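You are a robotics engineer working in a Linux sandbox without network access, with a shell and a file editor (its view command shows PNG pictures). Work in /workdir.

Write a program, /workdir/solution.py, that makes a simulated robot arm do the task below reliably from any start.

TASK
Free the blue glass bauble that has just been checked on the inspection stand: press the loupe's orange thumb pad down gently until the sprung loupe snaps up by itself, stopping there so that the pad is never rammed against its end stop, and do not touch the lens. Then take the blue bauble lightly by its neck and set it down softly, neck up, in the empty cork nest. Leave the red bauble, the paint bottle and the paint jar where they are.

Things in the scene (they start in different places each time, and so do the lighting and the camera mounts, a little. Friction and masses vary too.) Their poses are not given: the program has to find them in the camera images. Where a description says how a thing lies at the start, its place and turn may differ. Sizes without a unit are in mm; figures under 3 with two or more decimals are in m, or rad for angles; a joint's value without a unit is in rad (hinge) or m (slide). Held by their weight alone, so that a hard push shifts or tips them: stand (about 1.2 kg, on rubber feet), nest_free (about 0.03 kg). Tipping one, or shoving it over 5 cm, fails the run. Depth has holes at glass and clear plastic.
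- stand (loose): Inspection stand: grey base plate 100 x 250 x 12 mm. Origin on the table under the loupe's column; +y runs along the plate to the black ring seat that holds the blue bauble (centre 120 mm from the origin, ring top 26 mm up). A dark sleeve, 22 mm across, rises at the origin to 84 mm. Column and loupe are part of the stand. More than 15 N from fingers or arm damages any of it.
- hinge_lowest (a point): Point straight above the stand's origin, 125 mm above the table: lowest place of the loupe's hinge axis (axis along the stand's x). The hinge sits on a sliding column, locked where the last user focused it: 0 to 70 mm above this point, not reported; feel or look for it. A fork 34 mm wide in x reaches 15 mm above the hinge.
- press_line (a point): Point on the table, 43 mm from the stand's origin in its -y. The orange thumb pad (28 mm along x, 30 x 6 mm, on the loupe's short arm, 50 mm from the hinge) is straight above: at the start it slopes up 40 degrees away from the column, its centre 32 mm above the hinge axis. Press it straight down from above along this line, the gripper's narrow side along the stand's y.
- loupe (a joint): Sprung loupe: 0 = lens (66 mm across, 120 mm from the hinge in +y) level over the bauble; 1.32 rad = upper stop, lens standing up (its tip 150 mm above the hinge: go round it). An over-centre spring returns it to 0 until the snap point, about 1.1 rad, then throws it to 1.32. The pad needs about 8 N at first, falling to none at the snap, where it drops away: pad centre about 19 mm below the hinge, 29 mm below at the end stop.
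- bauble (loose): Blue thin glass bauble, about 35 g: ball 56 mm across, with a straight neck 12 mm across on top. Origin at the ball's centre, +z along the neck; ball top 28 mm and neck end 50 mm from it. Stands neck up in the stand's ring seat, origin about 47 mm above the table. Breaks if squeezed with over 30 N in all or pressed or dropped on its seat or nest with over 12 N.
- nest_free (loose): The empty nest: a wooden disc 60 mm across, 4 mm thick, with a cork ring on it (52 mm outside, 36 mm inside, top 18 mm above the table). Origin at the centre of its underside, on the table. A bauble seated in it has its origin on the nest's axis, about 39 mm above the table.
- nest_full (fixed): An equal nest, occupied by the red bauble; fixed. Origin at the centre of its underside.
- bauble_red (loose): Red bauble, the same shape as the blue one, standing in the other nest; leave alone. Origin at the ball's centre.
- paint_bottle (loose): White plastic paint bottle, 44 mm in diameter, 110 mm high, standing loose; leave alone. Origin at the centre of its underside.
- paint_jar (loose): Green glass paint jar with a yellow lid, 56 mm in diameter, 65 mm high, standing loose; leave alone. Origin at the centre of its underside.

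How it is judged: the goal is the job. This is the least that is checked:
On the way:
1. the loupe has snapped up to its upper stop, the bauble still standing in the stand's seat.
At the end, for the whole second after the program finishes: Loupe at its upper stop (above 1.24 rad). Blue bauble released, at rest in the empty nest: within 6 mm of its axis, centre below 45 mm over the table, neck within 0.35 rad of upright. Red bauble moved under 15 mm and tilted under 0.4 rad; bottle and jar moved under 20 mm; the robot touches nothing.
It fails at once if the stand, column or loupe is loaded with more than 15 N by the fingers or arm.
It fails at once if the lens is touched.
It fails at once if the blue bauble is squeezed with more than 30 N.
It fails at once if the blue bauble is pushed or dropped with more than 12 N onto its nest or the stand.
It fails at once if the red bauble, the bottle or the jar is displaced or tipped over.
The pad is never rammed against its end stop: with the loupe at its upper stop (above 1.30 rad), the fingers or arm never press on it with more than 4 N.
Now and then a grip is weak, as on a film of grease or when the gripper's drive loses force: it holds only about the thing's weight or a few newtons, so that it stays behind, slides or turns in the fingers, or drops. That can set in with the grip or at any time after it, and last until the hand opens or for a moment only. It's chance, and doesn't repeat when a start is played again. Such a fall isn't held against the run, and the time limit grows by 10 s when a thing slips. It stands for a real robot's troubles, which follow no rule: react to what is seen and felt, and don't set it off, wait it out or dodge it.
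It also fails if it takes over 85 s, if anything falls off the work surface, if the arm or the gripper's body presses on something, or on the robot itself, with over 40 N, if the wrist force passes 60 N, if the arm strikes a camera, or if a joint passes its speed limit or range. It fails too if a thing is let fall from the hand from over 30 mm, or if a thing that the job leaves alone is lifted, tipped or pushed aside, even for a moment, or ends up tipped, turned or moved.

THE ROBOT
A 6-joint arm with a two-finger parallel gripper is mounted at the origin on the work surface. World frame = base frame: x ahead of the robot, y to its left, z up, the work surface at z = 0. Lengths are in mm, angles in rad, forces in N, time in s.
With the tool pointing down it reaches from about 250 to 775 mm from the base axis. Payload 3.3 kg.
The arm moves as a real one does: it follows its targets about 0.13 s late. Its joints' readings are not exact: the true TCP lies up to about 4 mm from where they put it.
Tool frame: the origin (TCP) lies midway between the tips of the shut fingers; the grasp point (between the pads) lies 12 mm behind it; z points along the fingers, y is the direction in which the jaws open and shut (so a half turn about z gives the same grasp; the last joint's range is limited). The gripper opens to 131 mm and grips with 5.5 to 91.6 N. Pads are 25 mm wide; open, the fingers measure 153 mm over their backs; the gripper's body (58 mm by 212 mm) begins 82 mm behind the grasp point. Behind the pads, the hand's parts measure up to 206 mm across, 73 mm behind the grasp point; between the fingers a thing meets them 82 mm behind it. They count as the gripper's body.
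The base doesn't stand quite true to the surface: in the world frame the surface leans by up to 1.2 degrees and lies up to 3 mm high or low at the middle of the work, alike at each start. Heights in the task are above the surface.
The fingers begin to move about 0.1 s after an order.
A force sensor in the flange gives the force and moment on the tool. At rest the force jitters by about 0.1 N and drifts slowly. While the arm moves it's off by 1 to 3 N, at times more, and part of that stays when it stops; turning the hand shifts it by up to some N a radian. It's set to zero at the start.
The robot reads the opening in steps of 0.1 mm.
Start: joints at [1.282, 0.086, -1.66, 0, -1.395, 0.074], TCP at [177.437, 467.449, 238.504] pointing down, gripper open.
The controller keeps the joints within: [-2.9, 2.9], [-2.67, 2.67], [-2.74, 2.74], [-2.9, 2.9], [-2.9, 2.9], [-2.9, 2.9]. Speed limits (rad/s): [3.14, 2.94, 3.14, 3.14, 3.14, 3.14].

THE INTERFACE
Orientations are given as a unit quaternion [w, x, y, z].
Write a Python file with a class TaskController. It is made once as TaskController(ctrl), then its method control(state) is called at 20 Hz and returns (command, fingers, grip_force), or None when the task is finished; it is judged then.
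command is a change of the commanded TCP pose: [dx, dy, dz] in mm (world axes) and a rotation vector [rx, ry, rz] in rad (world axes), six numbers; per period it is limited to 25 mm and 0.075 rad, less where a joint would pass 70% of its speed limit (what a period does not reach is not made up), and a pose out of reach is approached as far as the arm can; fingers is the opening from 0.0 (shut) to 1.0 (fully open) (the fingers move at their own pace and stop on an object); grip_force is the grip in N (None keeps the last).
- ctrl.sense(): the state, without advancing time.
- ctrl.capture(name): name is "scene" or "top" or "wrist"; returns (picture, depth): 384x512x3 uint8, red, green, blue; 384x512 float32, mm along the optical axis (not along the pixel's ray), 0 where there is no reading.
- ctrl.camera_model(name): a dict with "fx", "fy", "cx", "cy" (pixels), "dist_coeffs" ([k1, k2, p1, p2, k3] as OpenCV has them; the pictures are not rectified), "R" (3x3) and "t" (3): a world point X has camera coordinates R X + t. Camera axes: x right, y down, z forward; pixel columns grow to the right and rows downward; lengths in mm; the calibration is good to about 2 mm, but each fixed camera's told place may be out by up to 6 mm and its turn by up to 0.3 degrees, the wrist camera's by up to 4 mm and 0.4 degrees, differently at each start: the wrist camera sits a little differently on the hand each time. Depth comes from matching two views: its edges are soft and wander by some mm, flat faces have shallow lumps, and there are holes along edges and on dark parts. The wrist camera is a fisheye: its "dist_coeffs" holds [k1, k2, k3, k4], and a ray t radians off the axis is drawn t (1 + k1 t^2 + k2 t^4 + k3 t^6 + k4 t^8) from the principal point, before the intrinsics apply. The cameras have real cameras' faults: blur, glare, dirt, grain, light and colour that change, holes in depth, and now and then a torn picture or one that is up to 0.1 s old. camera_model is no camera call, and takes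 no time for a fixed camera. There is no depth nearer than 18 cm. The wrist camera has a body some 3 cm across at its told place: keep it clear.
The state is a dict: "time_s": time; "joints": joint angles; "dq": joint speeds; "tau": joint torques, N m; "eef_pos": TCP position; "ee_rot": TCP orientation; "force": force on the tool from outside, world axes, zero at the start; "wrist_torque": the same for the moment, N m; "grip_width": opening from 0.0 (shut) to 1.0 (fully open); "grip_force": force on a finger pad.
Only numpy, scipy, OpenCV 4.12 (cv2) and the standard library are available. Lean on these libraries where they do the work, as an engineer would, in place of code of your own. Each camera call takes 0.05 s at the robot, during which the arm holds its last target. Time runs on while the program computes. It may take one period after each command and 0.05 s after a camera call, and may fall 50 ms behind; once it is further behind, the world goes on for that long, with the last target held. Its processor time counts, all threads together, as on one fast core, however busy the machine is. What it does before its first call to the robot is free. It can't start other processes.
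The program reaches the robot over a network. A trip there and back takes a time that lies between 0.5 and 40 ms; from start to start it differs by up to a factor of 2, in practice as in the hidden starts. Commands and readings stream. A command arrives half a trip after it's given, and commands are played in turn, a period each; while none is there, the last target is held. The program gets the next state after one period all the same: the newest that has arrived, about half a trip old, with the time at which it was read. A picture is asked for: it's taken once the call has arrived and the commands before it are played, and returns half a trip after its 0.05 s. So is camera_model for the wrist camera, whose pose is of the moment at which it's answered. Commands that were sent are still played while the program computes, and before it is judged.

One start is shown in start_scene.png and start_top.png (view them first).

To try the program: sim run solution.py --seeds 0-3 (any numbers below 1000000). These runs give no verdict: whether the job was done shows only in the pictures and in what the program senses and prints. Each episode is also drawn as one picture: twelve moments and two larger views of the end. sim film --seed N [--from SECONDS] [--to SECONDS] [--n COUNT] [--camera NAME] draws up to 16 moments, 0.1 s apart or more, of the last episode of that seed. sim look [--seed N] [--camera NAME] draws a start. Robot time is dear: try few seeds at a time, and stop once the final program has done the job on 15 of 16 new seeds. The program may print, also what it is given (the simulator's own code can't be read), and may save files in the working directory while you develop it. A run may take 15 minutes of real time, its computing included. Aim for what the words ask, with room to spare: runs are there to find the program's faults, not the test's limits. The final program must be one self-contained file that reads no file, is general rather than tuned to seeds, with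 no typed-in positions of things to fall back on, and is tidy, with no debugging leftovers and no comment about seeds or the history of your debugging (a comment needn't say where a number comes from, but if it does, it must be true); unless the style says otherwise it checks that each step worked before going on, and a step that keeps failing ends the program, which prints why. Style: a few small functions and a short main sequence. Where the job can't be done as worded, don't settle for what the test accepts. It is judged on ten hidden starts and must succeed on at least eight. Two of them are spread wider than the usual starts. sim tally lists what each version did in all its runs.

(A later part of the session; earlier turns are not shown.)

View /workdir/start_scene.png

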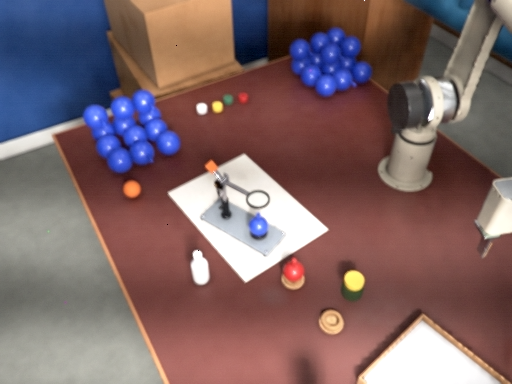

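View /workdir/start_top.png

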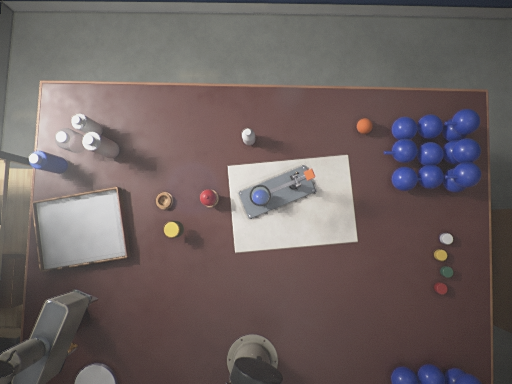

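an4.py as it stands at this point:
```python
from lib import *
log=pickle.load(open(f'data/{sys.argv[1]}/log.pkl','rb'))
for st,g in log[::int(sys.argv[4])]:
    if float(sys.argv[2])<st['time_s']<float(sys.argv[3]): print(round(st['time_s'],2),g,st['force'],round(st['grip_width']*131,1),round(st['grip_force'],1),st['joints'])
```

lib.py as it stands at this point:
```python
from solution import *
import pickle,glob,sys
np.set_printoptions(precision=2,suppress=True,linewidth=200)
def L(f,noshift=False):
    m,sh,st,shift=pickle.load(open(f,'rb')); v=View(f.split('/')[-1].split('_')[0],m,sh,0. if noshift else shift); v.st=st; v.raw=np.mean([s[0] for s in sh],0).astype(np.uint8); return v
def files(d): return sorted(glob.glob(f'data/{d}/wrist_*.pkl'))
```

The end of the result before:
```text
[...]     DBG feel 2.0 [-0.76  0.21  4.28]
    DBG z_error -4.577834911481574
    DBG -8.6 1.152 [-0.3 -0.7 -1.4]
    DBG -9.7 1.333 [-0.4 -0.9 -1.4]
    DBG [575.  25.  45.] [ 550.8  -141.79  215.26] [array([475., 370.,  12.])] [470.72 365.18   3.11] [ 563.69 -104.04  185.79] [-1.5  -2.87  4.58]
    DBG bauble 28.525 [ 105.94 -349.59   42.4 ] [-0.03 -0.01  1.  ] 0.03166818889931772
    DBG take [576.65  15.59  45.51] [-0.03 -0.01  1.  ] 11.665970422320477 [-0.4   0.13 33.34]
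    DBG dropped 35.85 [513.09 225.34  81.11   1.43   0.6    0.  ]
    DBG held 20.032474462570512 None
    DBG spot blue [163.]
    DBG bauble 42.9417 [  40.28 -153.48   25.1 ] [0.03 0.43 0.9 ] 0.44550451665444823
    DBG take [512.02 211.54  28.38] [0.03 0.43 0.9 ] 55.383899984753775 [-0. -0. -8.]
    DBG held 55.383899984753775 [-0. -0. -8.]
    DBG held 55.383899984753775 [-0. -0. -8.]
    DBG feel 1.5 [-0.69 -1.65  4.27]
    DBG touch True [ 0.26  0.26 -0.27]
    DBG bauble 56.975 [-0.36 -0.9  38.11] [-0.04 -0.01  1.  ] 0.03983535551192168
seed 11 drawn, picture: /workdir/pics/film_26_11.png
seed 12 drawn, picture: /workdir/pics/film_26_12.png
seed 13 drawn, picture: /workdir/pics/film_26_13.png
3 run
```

```bash
cd /workdir; python3 an4.py r7279 0 76 16 | cut -c1-160; echo;  python3 an4.py r20598 30 48 10 | cut -c1-160
```

View /workdir/pics/film_26_11.png

```text
1.63 [300.68 433.4  238.06   1.33   0.     0.  ] [-0.37  0.59 -0.35] 35.0 0.0 [ 1.1   0.12 -1.61  0.   -1.4  -0.2 ]
2.43 [507.42 376.68 238.06   1.53   0.     0.  ] [ 1.21 -0.92  0.86] 35.0 0.0 [ 0.74  0.37 -1.31  0.   -1.45 -0.77]
3.23 [550.   365.   168.15   1.57   0.     0.  ] [ 1.58 -1.56  0.7 ] 35.0 0.0 [ 0.64  0.51 -1.2   0.   -1.42 -0.93]
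4.2 [550.   365.   150.     1.54   0.     0.  ] [ 0.52  0.06 -0.24] 35.0 0.0 [ 0.64  0.54 -1.28  0.   -1.32 -0.92]
5.0 [550.   365.   150.     0.99   0.     0.  ] [-0.18 -1.67  0.27] 35.0 0.0 [ 0.64  0.54 -1.28  0.   -1.32 -0.47]
5.8 [550. 365. 150.   0.   0.   0.] [-1.78  0.08 -0.16] 35.0 0.0 [ 0.64  0.54 -1.28  0.   -1.32  0.46]
6.6 [550.   365.   150.    -0.99   0.     0.  ] [-1.82  4.35  0.24] 35.0 0.0 [ 0.64  0.54 -1.28  0.   -1.32  1.48]
7.4 [550.   365.   150.    -1.54   0.     0.  ] [-0.62  4.92  0.03] 35.0 0.0 [ 0.64  0.54 -1.28  0.   -1.32  2.13]
8.38 [550.   365.   162.1   -1.57   0.     0.  ] [-0.56  3.83 -0.78] 31.2 0.0 [ 0.64  0.54 -1.28 -0.   -1.33  2.21]
9.18 [548.35 359.99 293.57  -1.58   0.     0.  ] [-0.58  3.94 -0.46] 0.5 0.0 [ 0.64  0.5  -1.03 -0.   -1.61  2.21]
9.97 [490.3  183.93 293.57  -1.79   0.     0.  ] [1.58 5.86 0.51] 0.5 0.0 [ 0.49  0.21 -1.4  -0.   -1.53  2.23]
10.78 [ 394.69 -106.08  293.57   -2.13    0.      0.  ] [-0.85  4.   -1.14] 0.5 0.0 [-0.05 -0.15 -1.77 -0.   -1.52  2.02]
11.57 [ 341.25 -268.16  293.57   -2.32    0.      0.  ] [ 1.25  3.99 -0.6 ] 0.5 0.0 [-0.55 -0.12 -1.74 -0.   -1.52  1.76]
12.55 [ 339.12 -274.92  265.58   -2.33    0.      0.  ] [0.87 3.64 2.33] 0.5 0.0 [-0.59 -0.09 -1.74 -0.   -1.49  1.74]
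13.35 [ 337.73 -279.46  237.6    -2.33    0.      0.  ] [1.65 4.44 0.02] 0.5 0.0 [-0.61 -0.07 -1.82 -0.   -1.39  1.72]
14.15 [ 337.73 -279.46  233.42   -2.33    0.      0.  ] [1.59 4.12 0.23] 0.5 0.0 [-0.61 -0.07 -1.83 -0.   -1.39  1.72]
14.95 [ 337.73 -279.46  228.64   -2.33    0.      0.  ] [1.79 4.34 0.76] 0.5 0.0 [-0.61 -0.07 -1.83 -0.   -1.38  1.72]
15.75 [ 336.75 -280.5   224.87   -2.33    0.      0.  ] [1.81 3.81 5.17] 0.5 1.8 [-0.61 -0.07 -1.84 -0.   -1.37  1.72]
16.55 [ 332.84 -284.66  214.54   -2.33    0.      0.  ] [1.8  2.94 4.48] 0.5 1.7 [-0.62 -0.06 -1.86 -0.   -1.35  1.71]
17.35 [ 329.16 -288.56  204.86   -2.33    0.      0.  ] [3.78 5.41 2.3 ] 0.5 1.3 [-0.63 -0.06 -1.87 -0.   -1.32  1.69]
18.15 [ 329.16 -288.56  195.23   -2.33    0.      0.  ] [0.12 2.6  2.64] 0.5 1.2 [-0.63 -0.05 -1.89 -0.   -1.3   1.69]
18.95 [ 329.16 -288.56  184.86   -2.33    0.      0.  ] [1.89 4.97 2.1 ] 0.5 0.7 [-0.63 -0.04 -1.9  -0.   -1.28  1.69]
19.99 [ 329.16 -288.56  181.86   -2.33    0.      0.  ] [2.02 4.46 1.21] 0.5 0.4 [-0.63 -0.04 -1.91 -0.   -1.27  1.69]
21.02 [ 329.16 -288.56  179.86   -2.33    0.      0.  ] [1.47 4.25 0.16] 0.5 0.0 [-0.63 -0.04 -1.91 -0.   -1.27  1.69]
22.07 [ 329.16 -288.56  223.86   -2.33    0.      0.  ] [1.43 4.26 0.71] 0.5 0.0 [-0.63 -0.06 -1.86 -0.   -1.34  1.69]
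23.04 [ 329.16 -288.56  306.3    -2.33    0.      0.  ] [0.32 5.69 1.06] 0.5 0.0 [-0.63 -0.09 -1.75 -0.   -1.48  1.69]
23.84 [ 315.81 -235.68  308.86   -1.77    0.      0.  ] [0.13 4.88 0.52] 0.5 0.0 [-0.57 -0.17 -1.76 -0.   -1.56  1.36]
24.64 [ 293.78 -148.52  308.86   -0.85    0.      0.  ] [-2.97  4.32 -1.22] 0.5 0.0 [-0.38 -0.36 -1.9  -0.   -1.6   0.58]
25.44 [ 316.75 -144.25  308.86   -0.49    0.      0.  ] [-3.67  2.93 -0.32] 0.5 0.0 [-0.32 -0.36 -1.91 -0.   -1.6   0.28]
26.24 [ 410.58 -163.61  308.86    0.5     0.      0.  ] [-1.24  0.04  1.18] 0.5 0.0 [-0.3  -0.12 -1.72 -0.   -1.55 -0.64]
27.04 [ 440.95 -169.86  308.86    0.79    0.      0.  ] [-1.23  0.03  0.22] 0.5 0.0 [-0.29 -0.   -1.6   0.   -1.54 -1.1 ]
27.84 [ 442.02 -169.74  308.86    0.33    0.      0.  ] [-2.63  0.08  0.92] 0.5 0.0 [-0.29 -0.   -1.6   0.   -1.54 -0.73]
28.64 [ 444.11 -169.52  308.86   -0.56    0.      0.  ] [-2.3   3.31 -0.44] 0.5 0.0 [-0.29  0.   -1.6   0.   -1.54  0.11]
29.44 [ 446.58 -169.25  308.86   -1.62    0.      0.  ] [ 0.16  4.91 -0.46] 0.5 0.0 [-0.28  0.01 -1.59  0.   -1.54  1.16]
30.24 [ 448.71 -169.02  308.86   -2.53    0.      0.  ] [1.18 3.97 0.09] 0.5 0.0 [-0.28  0.01 -1.58  0.   -1.54  2.12]
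31.04 [ 449.86 -168.9   308.86   -3.03    0.      0.  ] [2.56 2.67 0.29] 0.5 0.0 [-0.28  0.02 -1.58  0.   -1.54  2.7 ]
31.84 [ 449.96 -168.89  207.69   -3.07    0.      0.  ] [1.99 3.03 0.97] 0.5 0.0 [-0.28  0.03 -1.69  0.   -1.41  2.79]
32.81 [ 449.96 -168.89  150.     -3.07    0.      0.  ] [2.75 2.95 0.68] 0.5 0.0 [-0.28  0.1  -1.84  0.   -1.2   2.79]
33.78 [ 449.96 -168.89  206.58   -3.07    0.      0.  ] [ 1.96  2.43 -0.46] 32.1 0.0 [-0.28  0.07 -1.79 -0.   -1.29  2.79]
34.58 [ 449.96 -168.89  285.     -3.07    0.      0.  ] [2.39 2.85 0.22] 32.1 0.0 [-0.28  0.02 -1.63 -0.   -1.49  2.79]
35.38 [ 448.9  -168.55  285.     -2.78    0.      0.  ] [ 1.7   3.16 -1.07] 32.1 0.0 [-0.28  0.02 -1.63 -0.   -1.49  2.58]
36.18 [ 446.05 -167.64  285.     -2.      0.      0.  ] [0.1  4.03 0.03] 32.1 0.0 [-0.28  0.01 -1.63 -0.   -1.49  1.87]
36.98 [ 442.25 -166.43  285.     -0.96    0.      0.  ] [-1.06  4.34 -0.78] 32.1 0.0 [-0.28  0.   -1.64 -0.   -1.49  0.86]
37.78 [ 438.63 -165.27  285.      0.03    0.      0.  ] [-1.47  1.5   0.24] 32.1 0.0 [-0.28 -0.01 -1.65 -0.   -1.49 -0.16]
38.58 [ 436.27 -164.51  285.      0.68    0.      0.  ] [-0.75  1.1  -0.2 ] 32.1 0.0 [-0.28 -0.01 -1.66 -0.   -1.49 -0.88]
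39.38 [ 435.76 -164.35  278.09    0.82    0.      0.  ] [-1.01  0.12  0.63] 32.1 0.0 [-0.28 -0.02 -1.67 -0.   -1.49 -1.1 ]
40.18 [ 435.76 -164.35  185.09    0.82    0.      0.  ] [-0.95  0.68  0.7 ] 32.1 0.0 [-0.28  0.02 -1.8   0.   -1.32 -1.1 ]
40.98 [ 435.76 -164.35   92.09    0.82    0.      0.  ] [-1.22  0.27  0.99] 32.1 0.0 [-0.28  0.12 -1.93  0.   -1.09 -1.1 ]
41.78 [ 435.76 -164.35   85.18    0.82    0.      0.  ] [-0.92 -0.05  0.66] 32.1 0.0 [-0.28  0.14 -1.95  0.   -1.05 -1.1 ]
42.58 [ 435.76 -164.35   78.18    0.82    0.      0.  ] [-0.95 -0.01  0.66] 32.1 0.0 [-0.28  0.15 -1.96  0.   -1.04 -1.1 ]
43.38 [ 435.76 -164.35   81.63    0.82    0.      0.  ] [-0.96 -0.03  0.6 ] 11.7 8.0 [-0.28  0.15 -1.96  0.   -1.04 -1.1 ]
44.18 [ 435.76 -164.35   98.18    0.82    0.      0.  ] [-0.94  0.29 -0.61] 11.7 8.0 [-0.28  0.12 -1.94  0.   -1.08 -1.1 ]
45.16 [ 443.37 -131.46  173.18    0.82   -0.05    0.  ] [-0.61 -0.85  0.54] 11.7 8.0 [-0.27  0.03 -1.86  0.02 -1.25 -1.09]
45.96 [489.96  69.79 173.18   0.82  -0.35   0.  ] [-1.86 -0.44 -0.75] 11.7 8.0 [-0.02 -0.08 -1.98  0.25 -1.06 -0.94]
46.76 [526.39 227.21 173.18   0.82  -0.59   0.  ] [-1.91 -1.53 -2.95] 11.7 8.0 [ 0.27 -0.07 -2.04  0.44 -0.72 -0.81]
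47.56 [527.49 231.95  80.02   0.82  -0.6    0.  ] [-3.14 -1.07 -3.5 ] 11.7 8.0 [ 0.29  0.09 -2.1   0.63 -0.5  -1.02]
48.36 [528.73 217.    91.34   0.82  -0.43   0.  ] [-3.76 -2.76 -2.78] 20.0 0.0 [ 0.27  0.09 -2.08  0.54 -0.55 -0.93]
49.16 [534.6  245.87 120.02   0.82   0.    -0.  ] [-0.22 -1.64  0.06] 20.0 0.0 [ 0.47  0.36 -1.59  0.   -1.19 -0.34]
49.96 [558.63 363.94 120.02   0.82   0.    -0.  ] [-0.89  0.09 -0.33] 20.0 0.0 [ 0.62  0.56 -1.31  0.   -1.26 -0.19]
50.76 [558.76 364.57 101.88   0.82   0.    -0.  ] [-1.06 -0.02  0.21] 20.0 0.0 [ 0.63  0.59 -1.31  0.   -1.24 -0.18]
51.56 [558.76 364.57 103.71   0.82   0.    -0.  ] [-1.26  0.26  0.5 ] 36.1 0.0 [ 0.63  0.59 -1.31  0.   -1.24 -0.18]
52.36 [547.79 353.13 150.     0.82   0.     0.  ] [-1.69 -0.04  0.17] 36.1 0.0 [ 0.63  0.52 -1.3   0.   -1.32 -0.18]
53.33 [548.11 352.39 150.     0.82   0.     0.  ] [-0.94  0.25  0.74] 36.1 0.0 [ 0.63  0.52 -1.31  0.   -1.31 -0.19]
54.71 [536.68 255.67 150.     0.82   0.     0.  ] [ 0.1  -1.43  0.87] 36.1 0.0 [ 0.55  0.43 -1.44  0.   -1.28 -0.26]
55.86 [534.72 239.08 150.     0.81   0.     0.  ] [-1.1   0.65  0.04] 36.1 0.0 [ 0.48  0.35 -1.53  0.   -1.25 -0.33]
56.66 [535.04 239.33 150.     0.42   0.     0.  ] [-1.45  1.63  0.58] 72.0 0.0 [ 0.48  0.35 -1.53  0.   -1.25 -0.05]
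57.46 [535.8  239.91 150.    -0.49   0.     0.  ] [-2.31  3.35  0.04] 72.0 0.0 [ 0.48  0.35 -1.53  0.   -1.25  0.8 ]
58.26 [536.65 240.57 150.    -1.52   0.     0.  ] [-1.17  5.46  0.24] 72.0 0.0 [ 0.48  0.35 -1.53  0.   -1.25  1.85]
59.06 [537.22 241.01 150.    -2.21   0.     0.  ] [ 0.87  4.22 -0.46] 72.0 0.0 [ 0.48  0.36 -1.53  0.   -1.25  2.62]
59.86 [537.31 241.08 129.43  -2.33   0.     0.  ] [1.69 4.11 1.85] 72.0 0.0 [ 0.48  0.37 -1.53  0.   -1.24  2.81]
60.66 [537.31 241.08  31.85  -2.33   0.     0.  ] [1.86 5.09 0.33] 72.0 0.0 [ 0.48  0.48 -1.62 -0.   -1.05  2.81]
61.46 [537.31 241.08  27.38  -2.33   0.     0.  ] [1.48 4.29 0.68] 72.0 0.0 [ 0.48  0.49 -1.63 -0.   -1.02  2.81]
62.26 [537.31 241.08  20.88  -2.33   0.     0.  ] [1.27 4.24 0.43] 68.2 0.0 [ 0.48  0.5  -1.63 -0.   -1.01  2.81]
63.06 [537.31 241.08  29.45  -2.33   0.     0.  ] [ 1.82  4.43 -0.39] 55.4 8.0 [ 0.48  0.5  -1.63 -0.   -1.01  2.81]
63.86 [537.31 241.08  44.04  -2.33   0.     0.  ] [ 1.67  3.77 -0.71] 55.4 8.0 [ 0.48  0.48 -1.62 -0.   -1.05  2.81]
64.66 [541.89 264.55  62.49  -2.07  -0.12  -0.01] [ 1.79  3.97 -0.76] 55.4 8.0 [ 0.52  0.52 -1.51 -0.03 -1.18  2.71]
65.46 [557.35 343.81  62.49  -1.19  -0.52  -0.05] [-0.1   6.22 -1.67] 55.4 8.0 [ 0.79  0.8  -1.19 -0.37 -1.45  2.22]
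66.26 [560.35 359.23  62.49  -1.02  -0.6   -0.06] [-2.59  6.33 -2.14] 55.4 8.0 [ 0.89  0.82 -1.23 -0.55 -1.4   2.11]
67.06 [560.35 359.23  40.49  -1.02  -0.6   -0.06] [-2.3   6.13 -2.27] 55.4 8.0 [ 0.89  0.85 -1.24 -0.55 -1.37  2.12]
67.86 [560.35 359.23  38.49  -1.02  -0.6   -0.06] [-2.41  6.09 -1.82] 55.4 8.0 [ 0.89  0.85 -1.24 -0.55 -1.37  2.13]
68.66 [560.35 359.23  37.32  -1.02  -0.6   -0.06] [-2.11  6.16 -2.11] 55.4 8.0 [ 0.89  0.85 -1.24 -0.55 -1.37  2.13]
69.46 [560.35 359.23  34.2   -1.02  -0.6   -0.06] [-3.13  5.82 -0.71] 55.4 8.0 [ 0.89  0.85 -1.24 -0.55 -1.37  2.13]
70.26 [560.35 359.23  33.61  -1.02  -0.6   -0.06] [-3.04  5.51 -0.64] 55.4 8.0 [ 0.89  0.85 -1.24 -0.55 -1.36  2.13]
71.06 [560.35 359.23  33.42  -1.02  -0.6   -0.06] [-2.28  5.99 -1.4 ] 71.3 0.0 [ 0.89  0.86 -1.24 -0.55 -1.36  2.13]
71.86 [560.35 359.23  96.52  -1.02  -0.6   -0.06] [-2.85  6.46 -2.58] 71.4 0.0 [ 0.89  0.81 -1.23 -0.55 -1.41  2.1 ]
72.66 [555.94 366.77 150.    -1.02  -0.33  -0.03] [-1.72  5.63 -1.53] 71.4 0.0 [ 0.85  0.69 -1.19 -0.44 -1.48  1.97]
73.46 [550.5  376.07 150.    -1.02   0.     0.  ] [-1.13  3.72  0.21] 71.4 0.0 [ 0.66  0.56 -1.25 -0.   -1.33  1.67]

30.01 [543.97 -76.73 304.56  -2.74   0.     0.  ] [ 2.8  -0.72 -0.23] 0.5 0.0 [-0.07  0.19 -1.4   0.   -1.55  2.59]
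30.51 [544.55 -76.42 304.56  -2.9    0.     0.  ] [ 2.17 -0.49  0.14] 0.5 0.0 [-0.07  0.2  -1.39  0.   -1.55  2.8 ]
31.01 [544.56 -76.41 234.41  -2.9    0.     0.  ] [ 2.54  0.27 -0.39] 0.5 0.0 [-0.07  0.2  -1.46  0.   -1.47  2.83]
31.51 [544.56 -76.41 150.    -2.9    0.     0.  ] [ 2.16 -0.86 -1.23] 0.5 0.0 [-0.07  0.27 -1.64  0.   -1.25  2.83]
32.17 [544.56 -76.41 150.    -2.9    0.     0.  ] [ 2.57 -0.79  0.96] 0.5 0.0 [-0.07  0.27 -1.64  0.   -1.23  2.83]
32.84 [544.56 -76.41 182.12  -2.9    0.     0.  ] [ 2.61 -0.53 -0.13] 31.9 0.0 [-0.07  0.26 -1.62  0.   -1.27  2.83]
33.34 [544.56 -76.41 249.79  -2.9    0.     0.  ] [ 2.4  -0.53  0.08] 32.1 0.0 [-0.07  0.21 -1.52  0.   -1.4   2.83]
33.84 [544.53 -76.43 270.    -2.89   0.     0.  ] [ 2.75 -0.94  0.33] 32.1 0.0 [-0.07  0.2  -1.46 -0.   -1.48  2.83]
34.34 [543.92 -76.78 270.    -2.71   0.     0.  ] [ 2.46 -0.32  0.2 ] 32.1 0.0 [-0.07  0.2  -1.46 -0.   -1.48  2.7 ]
34.84 [542.63 -77.53 270.    -2.32   0.     0.  ] [ 3.91 -0.94 -0.05] 32.1 0.0 [-0.07  0.2  -1.46 -0.   -1.48  2.36]
35.34 [540.79 -78.59 270.    -1.77   0.     0.  ] [3.05 0.12 0.21] 32.1 0.0 [-0.07  0.19 -1.46 -0.   -1.48  1.84]
35.84 [538.64 -79.84 270.    -1.13   0.     0.  ] [ 3.78  1.18 -0.67] 32.1 0.0 [-0.07  0.19 -1.47 -0.   -1.48  1.21]
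36.34 [536.43 -81.12 270.    -0.46   0.     0.  ] [ 1.72  2.34 -1.28] 32.1 0.0 [-0.07  0.18 -1.48 -0.   -1.48  0.55]
36.84 [534.4  -82.29 270.     0.14   0.     0.  ] [ 0.52  2.31 -0.1 ] 32.1 0.0 [-0.08  0.18 -1.48 -0.   -1.48 -0.08]
37.34 [532.82 -83.21 270.     0.62   0.     0.  ] [1.17 0.78 0.29] 32.1 0.0 [-0.08  0.17 -1.49 -0.   -1.48 -0.6 ]
37.84 [531.85 -83.77 270.     0.91   0.     0.  ] [-0.24  0.2   0.37] 32.1 0.0 [-0.08  0.17 -1.49 -0.   -1.48 -0.94]
38.34 [531.6  -83.92 268.8    0.98   0.     0.  ] [-0.08  0.86  0.42] 32.1 0.0 [-0.09  0.17 -1.5  -0.   -1.47 -1.07]
38.84 [531.6  -83.92 229.98   0.98   0.     0.  ] [-1.08 -0.5   0.38] 32.1 0.0 [-0.09  0.18 -1.54  0.   -1.42 -1.07]
39.34 [531.6  -83.92 158.83   0.98   0.     0.  ] [-0.52 -0.23  0.91] 32.1 0.0 [-0.09  0.22 -1.64  0.   -1.28 -1.07]
39.84 [531.6  -83.92  99.06   0.98   0.     0.  ] [0.44 0.48 0.42] 32.1 0.0 [-0.09  0.28 -1.72  0.   -1.14 -1.07]
40.34 [531.6  -83.92  84.72   0.98   0.     0.  ] [-0.75  0.24  0.3 ] 32.1 0.0 [-0.09  0.31 -1.75  0.   -1.09 -1.07]
40.84 [531.6  -83.92  84.22   0.98   0.     0.  ] [-0.49  0.61  0.37] 32.1 0.0 [-0.09  0.31 -1.75  0.   -1.09 -1.07]
41.34 [531.6  -83.92  79.22   0.98   0.     0.  ] [-0.28  0.93  0.95] 32.1 0.0 [-0.09  0.31 -1.75  0.   -1.08 -1.07]
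41.84 [531.6  -83.92  77.72   0.98   0.     0.  ] [-0.72  0.77  1.63] 11.7 8.0 [-0.09  0.32 -1.75  0.   -1.07 -1.07]
42.34 [531.6  -83.92  81.17   0.98   0.     0.  ] [-0.78  0.69  1.86] 11.7 8.0 [-0.09  0.32 -1.75  0.   -1.07 -1.07]
42.84 [531.6  -83.92  97.72   0.98   0.     0.  ] [-0.12  0.25 -0.32] 11.7 8.0 [-0.09  0.29 -1.74  0.   -1.11 -1.07]
43.51 [529.86 -70.34  97.72   0.98  -0.03   0.  ] [-0.74 -0.64 -0.67] 11.7 8.0 [-0.09  0.29 -1.74  0.01 -1.11 -1.07]
44.01 [514.5   48.85  97.72   0.98  -0.34   0.  ] [-1.69 -0.26  0.16] 11.7 8.0 [-0.05  0.16 -1.89  0.26 -0.98 -1.16]
44.51 [501.52 149.61  97.72   0.98  -0.59   0.  ] [-0.39  0.57  0.58] 11.7 8.0 [ 0.02  0.04 -2.08  0.66 -0.79 -1.38]
45.01 [501.07 153.06  80.27   0.98  -0.6    0.  ] [ 0.12  1.01 -1.17] 11.7 8.0 [ 0.03  0.06 -2.12  0.75 -0.74 -1.46]
45.51 [502.6  150.47  80.27   0.98  -0.6    0.  ] [-0.34  1.08 -0.26] 11.7 8.0 [ 0.03  0.07 -2.12  0.76 -0.73 -1.48]
46.01 [508.7  140.14  95.82   0.98  -0.37   0.  ] [-0.62  0.28 -2.36] 20.0 0.0 [ 0.06  0.09 -2.06  0.58 -0.77 -1.28]
46.51 [508.7  140.14 126.86   0.98   0.     0.  ] [ 0.4   1.19 -0.24] 20.0 0.0 [ 0.33  0.24 -1.75  0.02 -1.14 -0.66]
47.01 [507.64 147.18 165.27   0.98   0.    -0.  ] [-0.56 -0.13  0.77] 20.0 0.0 [ 0.34  0.2  -1.69  0.   -1.25 -0.64]
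47.51 [497.34 215.86 165.27   0.98   0.    -0.  ] [-0.13 -0.22 -0.96] 20.0 0.0 [ 0.44  0.22 -1.66  0.   -1.25 -0.54]
```

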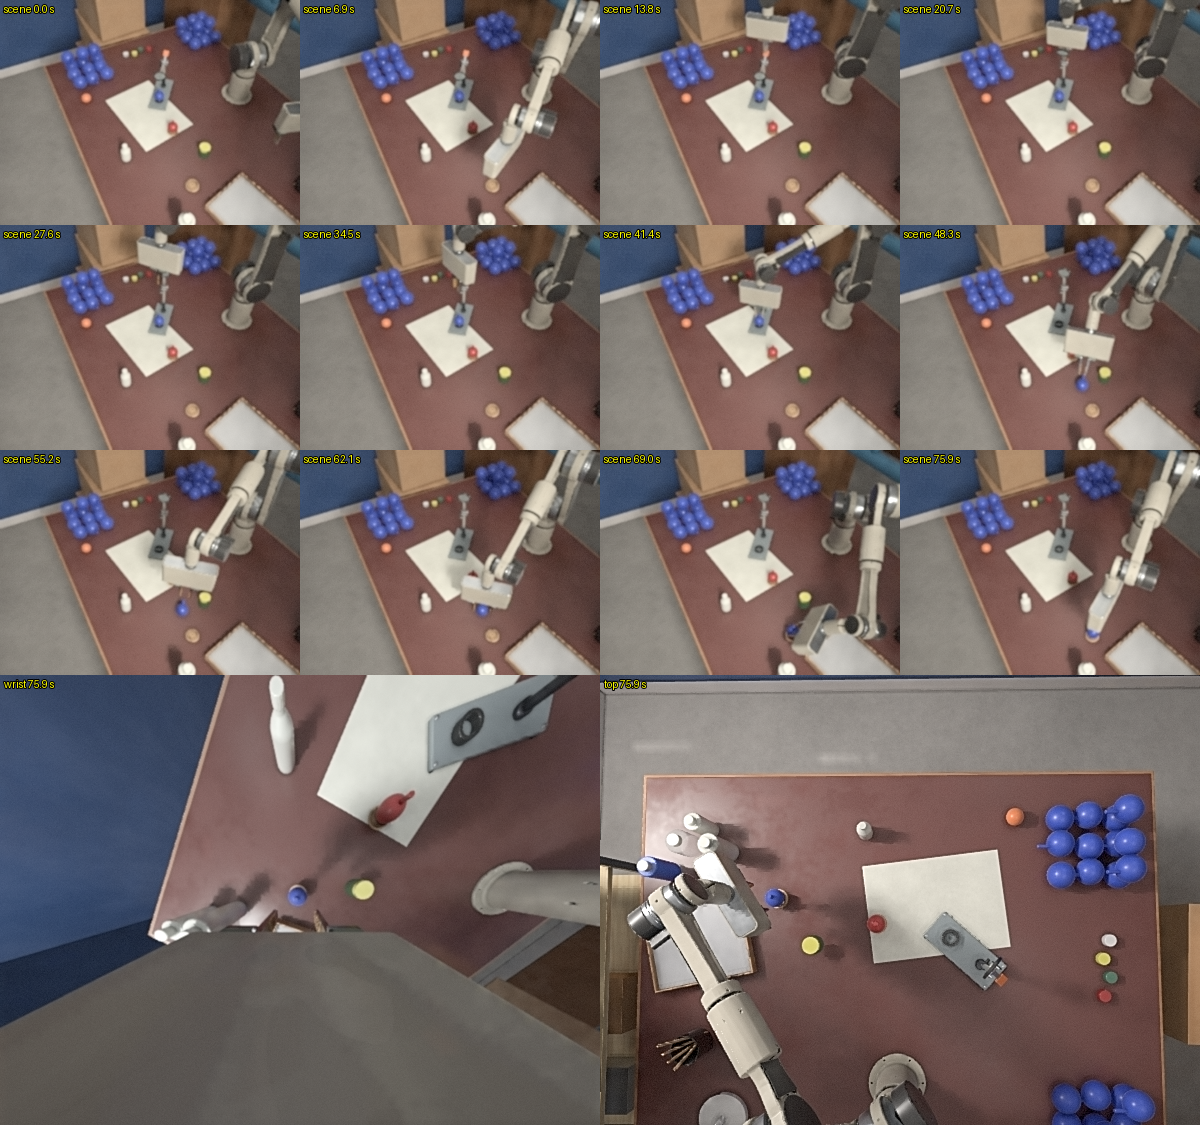

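```bash
cd /workdir; cat > an5.py <<'E'
from lib import *
class R: pass
for d,hinge in [('r7279',[358.64,-257.25,188.86]),('r20598',[462.55,-182.92,184.56]),('r4437',[563.69,-104.04,185.79])]:
    V=[L(f'data/{d}/top_00.pkl'),L(f'data/{d}/scene_01.pkl')]; o=spot_obstacles(V); b,pad=spot_stand(V); axis=(b-pad)*(1,1,0)/spread(b,pad)
    r=R(); r.obstacles=np.vstack([o,o+12*UP]); r.opening=0; hinge=np.array(hinge); note_raised_loupe(r,hinge,axis)
    p=make_pose(np.r_[b[:2],150],heading(axis)); p=shifted(p,orientation(p).apply([-15,0,0])); print(clearance(r,p),(b-hinge)@axis)
    q=(r.obstacles[:-7*11*21+11*21]-hinge)@np.array([np.cross(axis,UP),axis,UP]).T
    print(q[(abs(q[:,0])<150)&(q[:,1]<230)&(q[:,1]>-100)][:40])
E
python3 an5.py
```

```text
DBG spot blue [97.]
DBG pad 93 [ 7.09 10.44  7.82]
11.173911588457884 115.8698851571752
[]
DBG spot blue [112.]
DBG pad 121 [ 6.66  8.82 11.28]
17.400277253708385 123.02346860814725
[]
DBG spot blue [111.]
DBG pad 111 [9.8  8.85 9.97]
20.17858415298764 129.32658921094634
[[ 120.88  213.62 -143.79]
 [ 120.88  213.62 -137.79]
 [ 120.88  213.62 -131.79]
 [ 120.02  219.55 -143.79]
 [ 119.16  225.49 -143.79]
 [ 126.82  214.48 -131.79]
 [ 126.82  214.48 -125.79]
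 [ 126.82  214.48 -119.79]
 [ 125.96  220.42 -137.79]
 [ 125.96  220.42 -131.79]
 [ 125.96  220.42 -125.79]
 [ 125.1   226.35 -149.79]
 [ 125.1   226.35 -143.79]
 [ 125.1   226.35 -137.79]
 [ 125.1   226.35 -131.79]
 [ 125.1   226.35 -125.79]
 [ 131.9   221.28 -143.79]
 [ 131.9   221.28 -137.79]
 [ 131.9   221.28 -125.79]
 [ 131.9   221.28 -119.79]
 [ 131.9   221.28 -113.79]
 [ 131.9   221.28  -89.79]
 [ 131.04  227.21 -149.79]
 [ 131.04  227.21 -131.79]
 [ 131.04  227.21 -125.79]
 [ 131.04  227.21 -119.79]
 [ 131.04  227.21 -113.79]
 [ 131.04  227.21 -107.79]
 [ 131.04  227.21 -101.79]
 [ 138.7   216.2  -137.79]
 [ 138.7   216.2  -131.79]
 [ 138.7   216.2  -125.79]
 [ 138.7   216.2  -119.79]
 [ 138.7   216.2   -89.79]
 [ 138.7   216.2   -83.79]
 [ 137.84  222.14 -113.79]
 [ 137.84  222.14 -107.79]
 [ 137.84  222.14 -101.79]
 [ 137.84  222.14  -95.79]
 [ 137.84  222.14  -89.79]]
```

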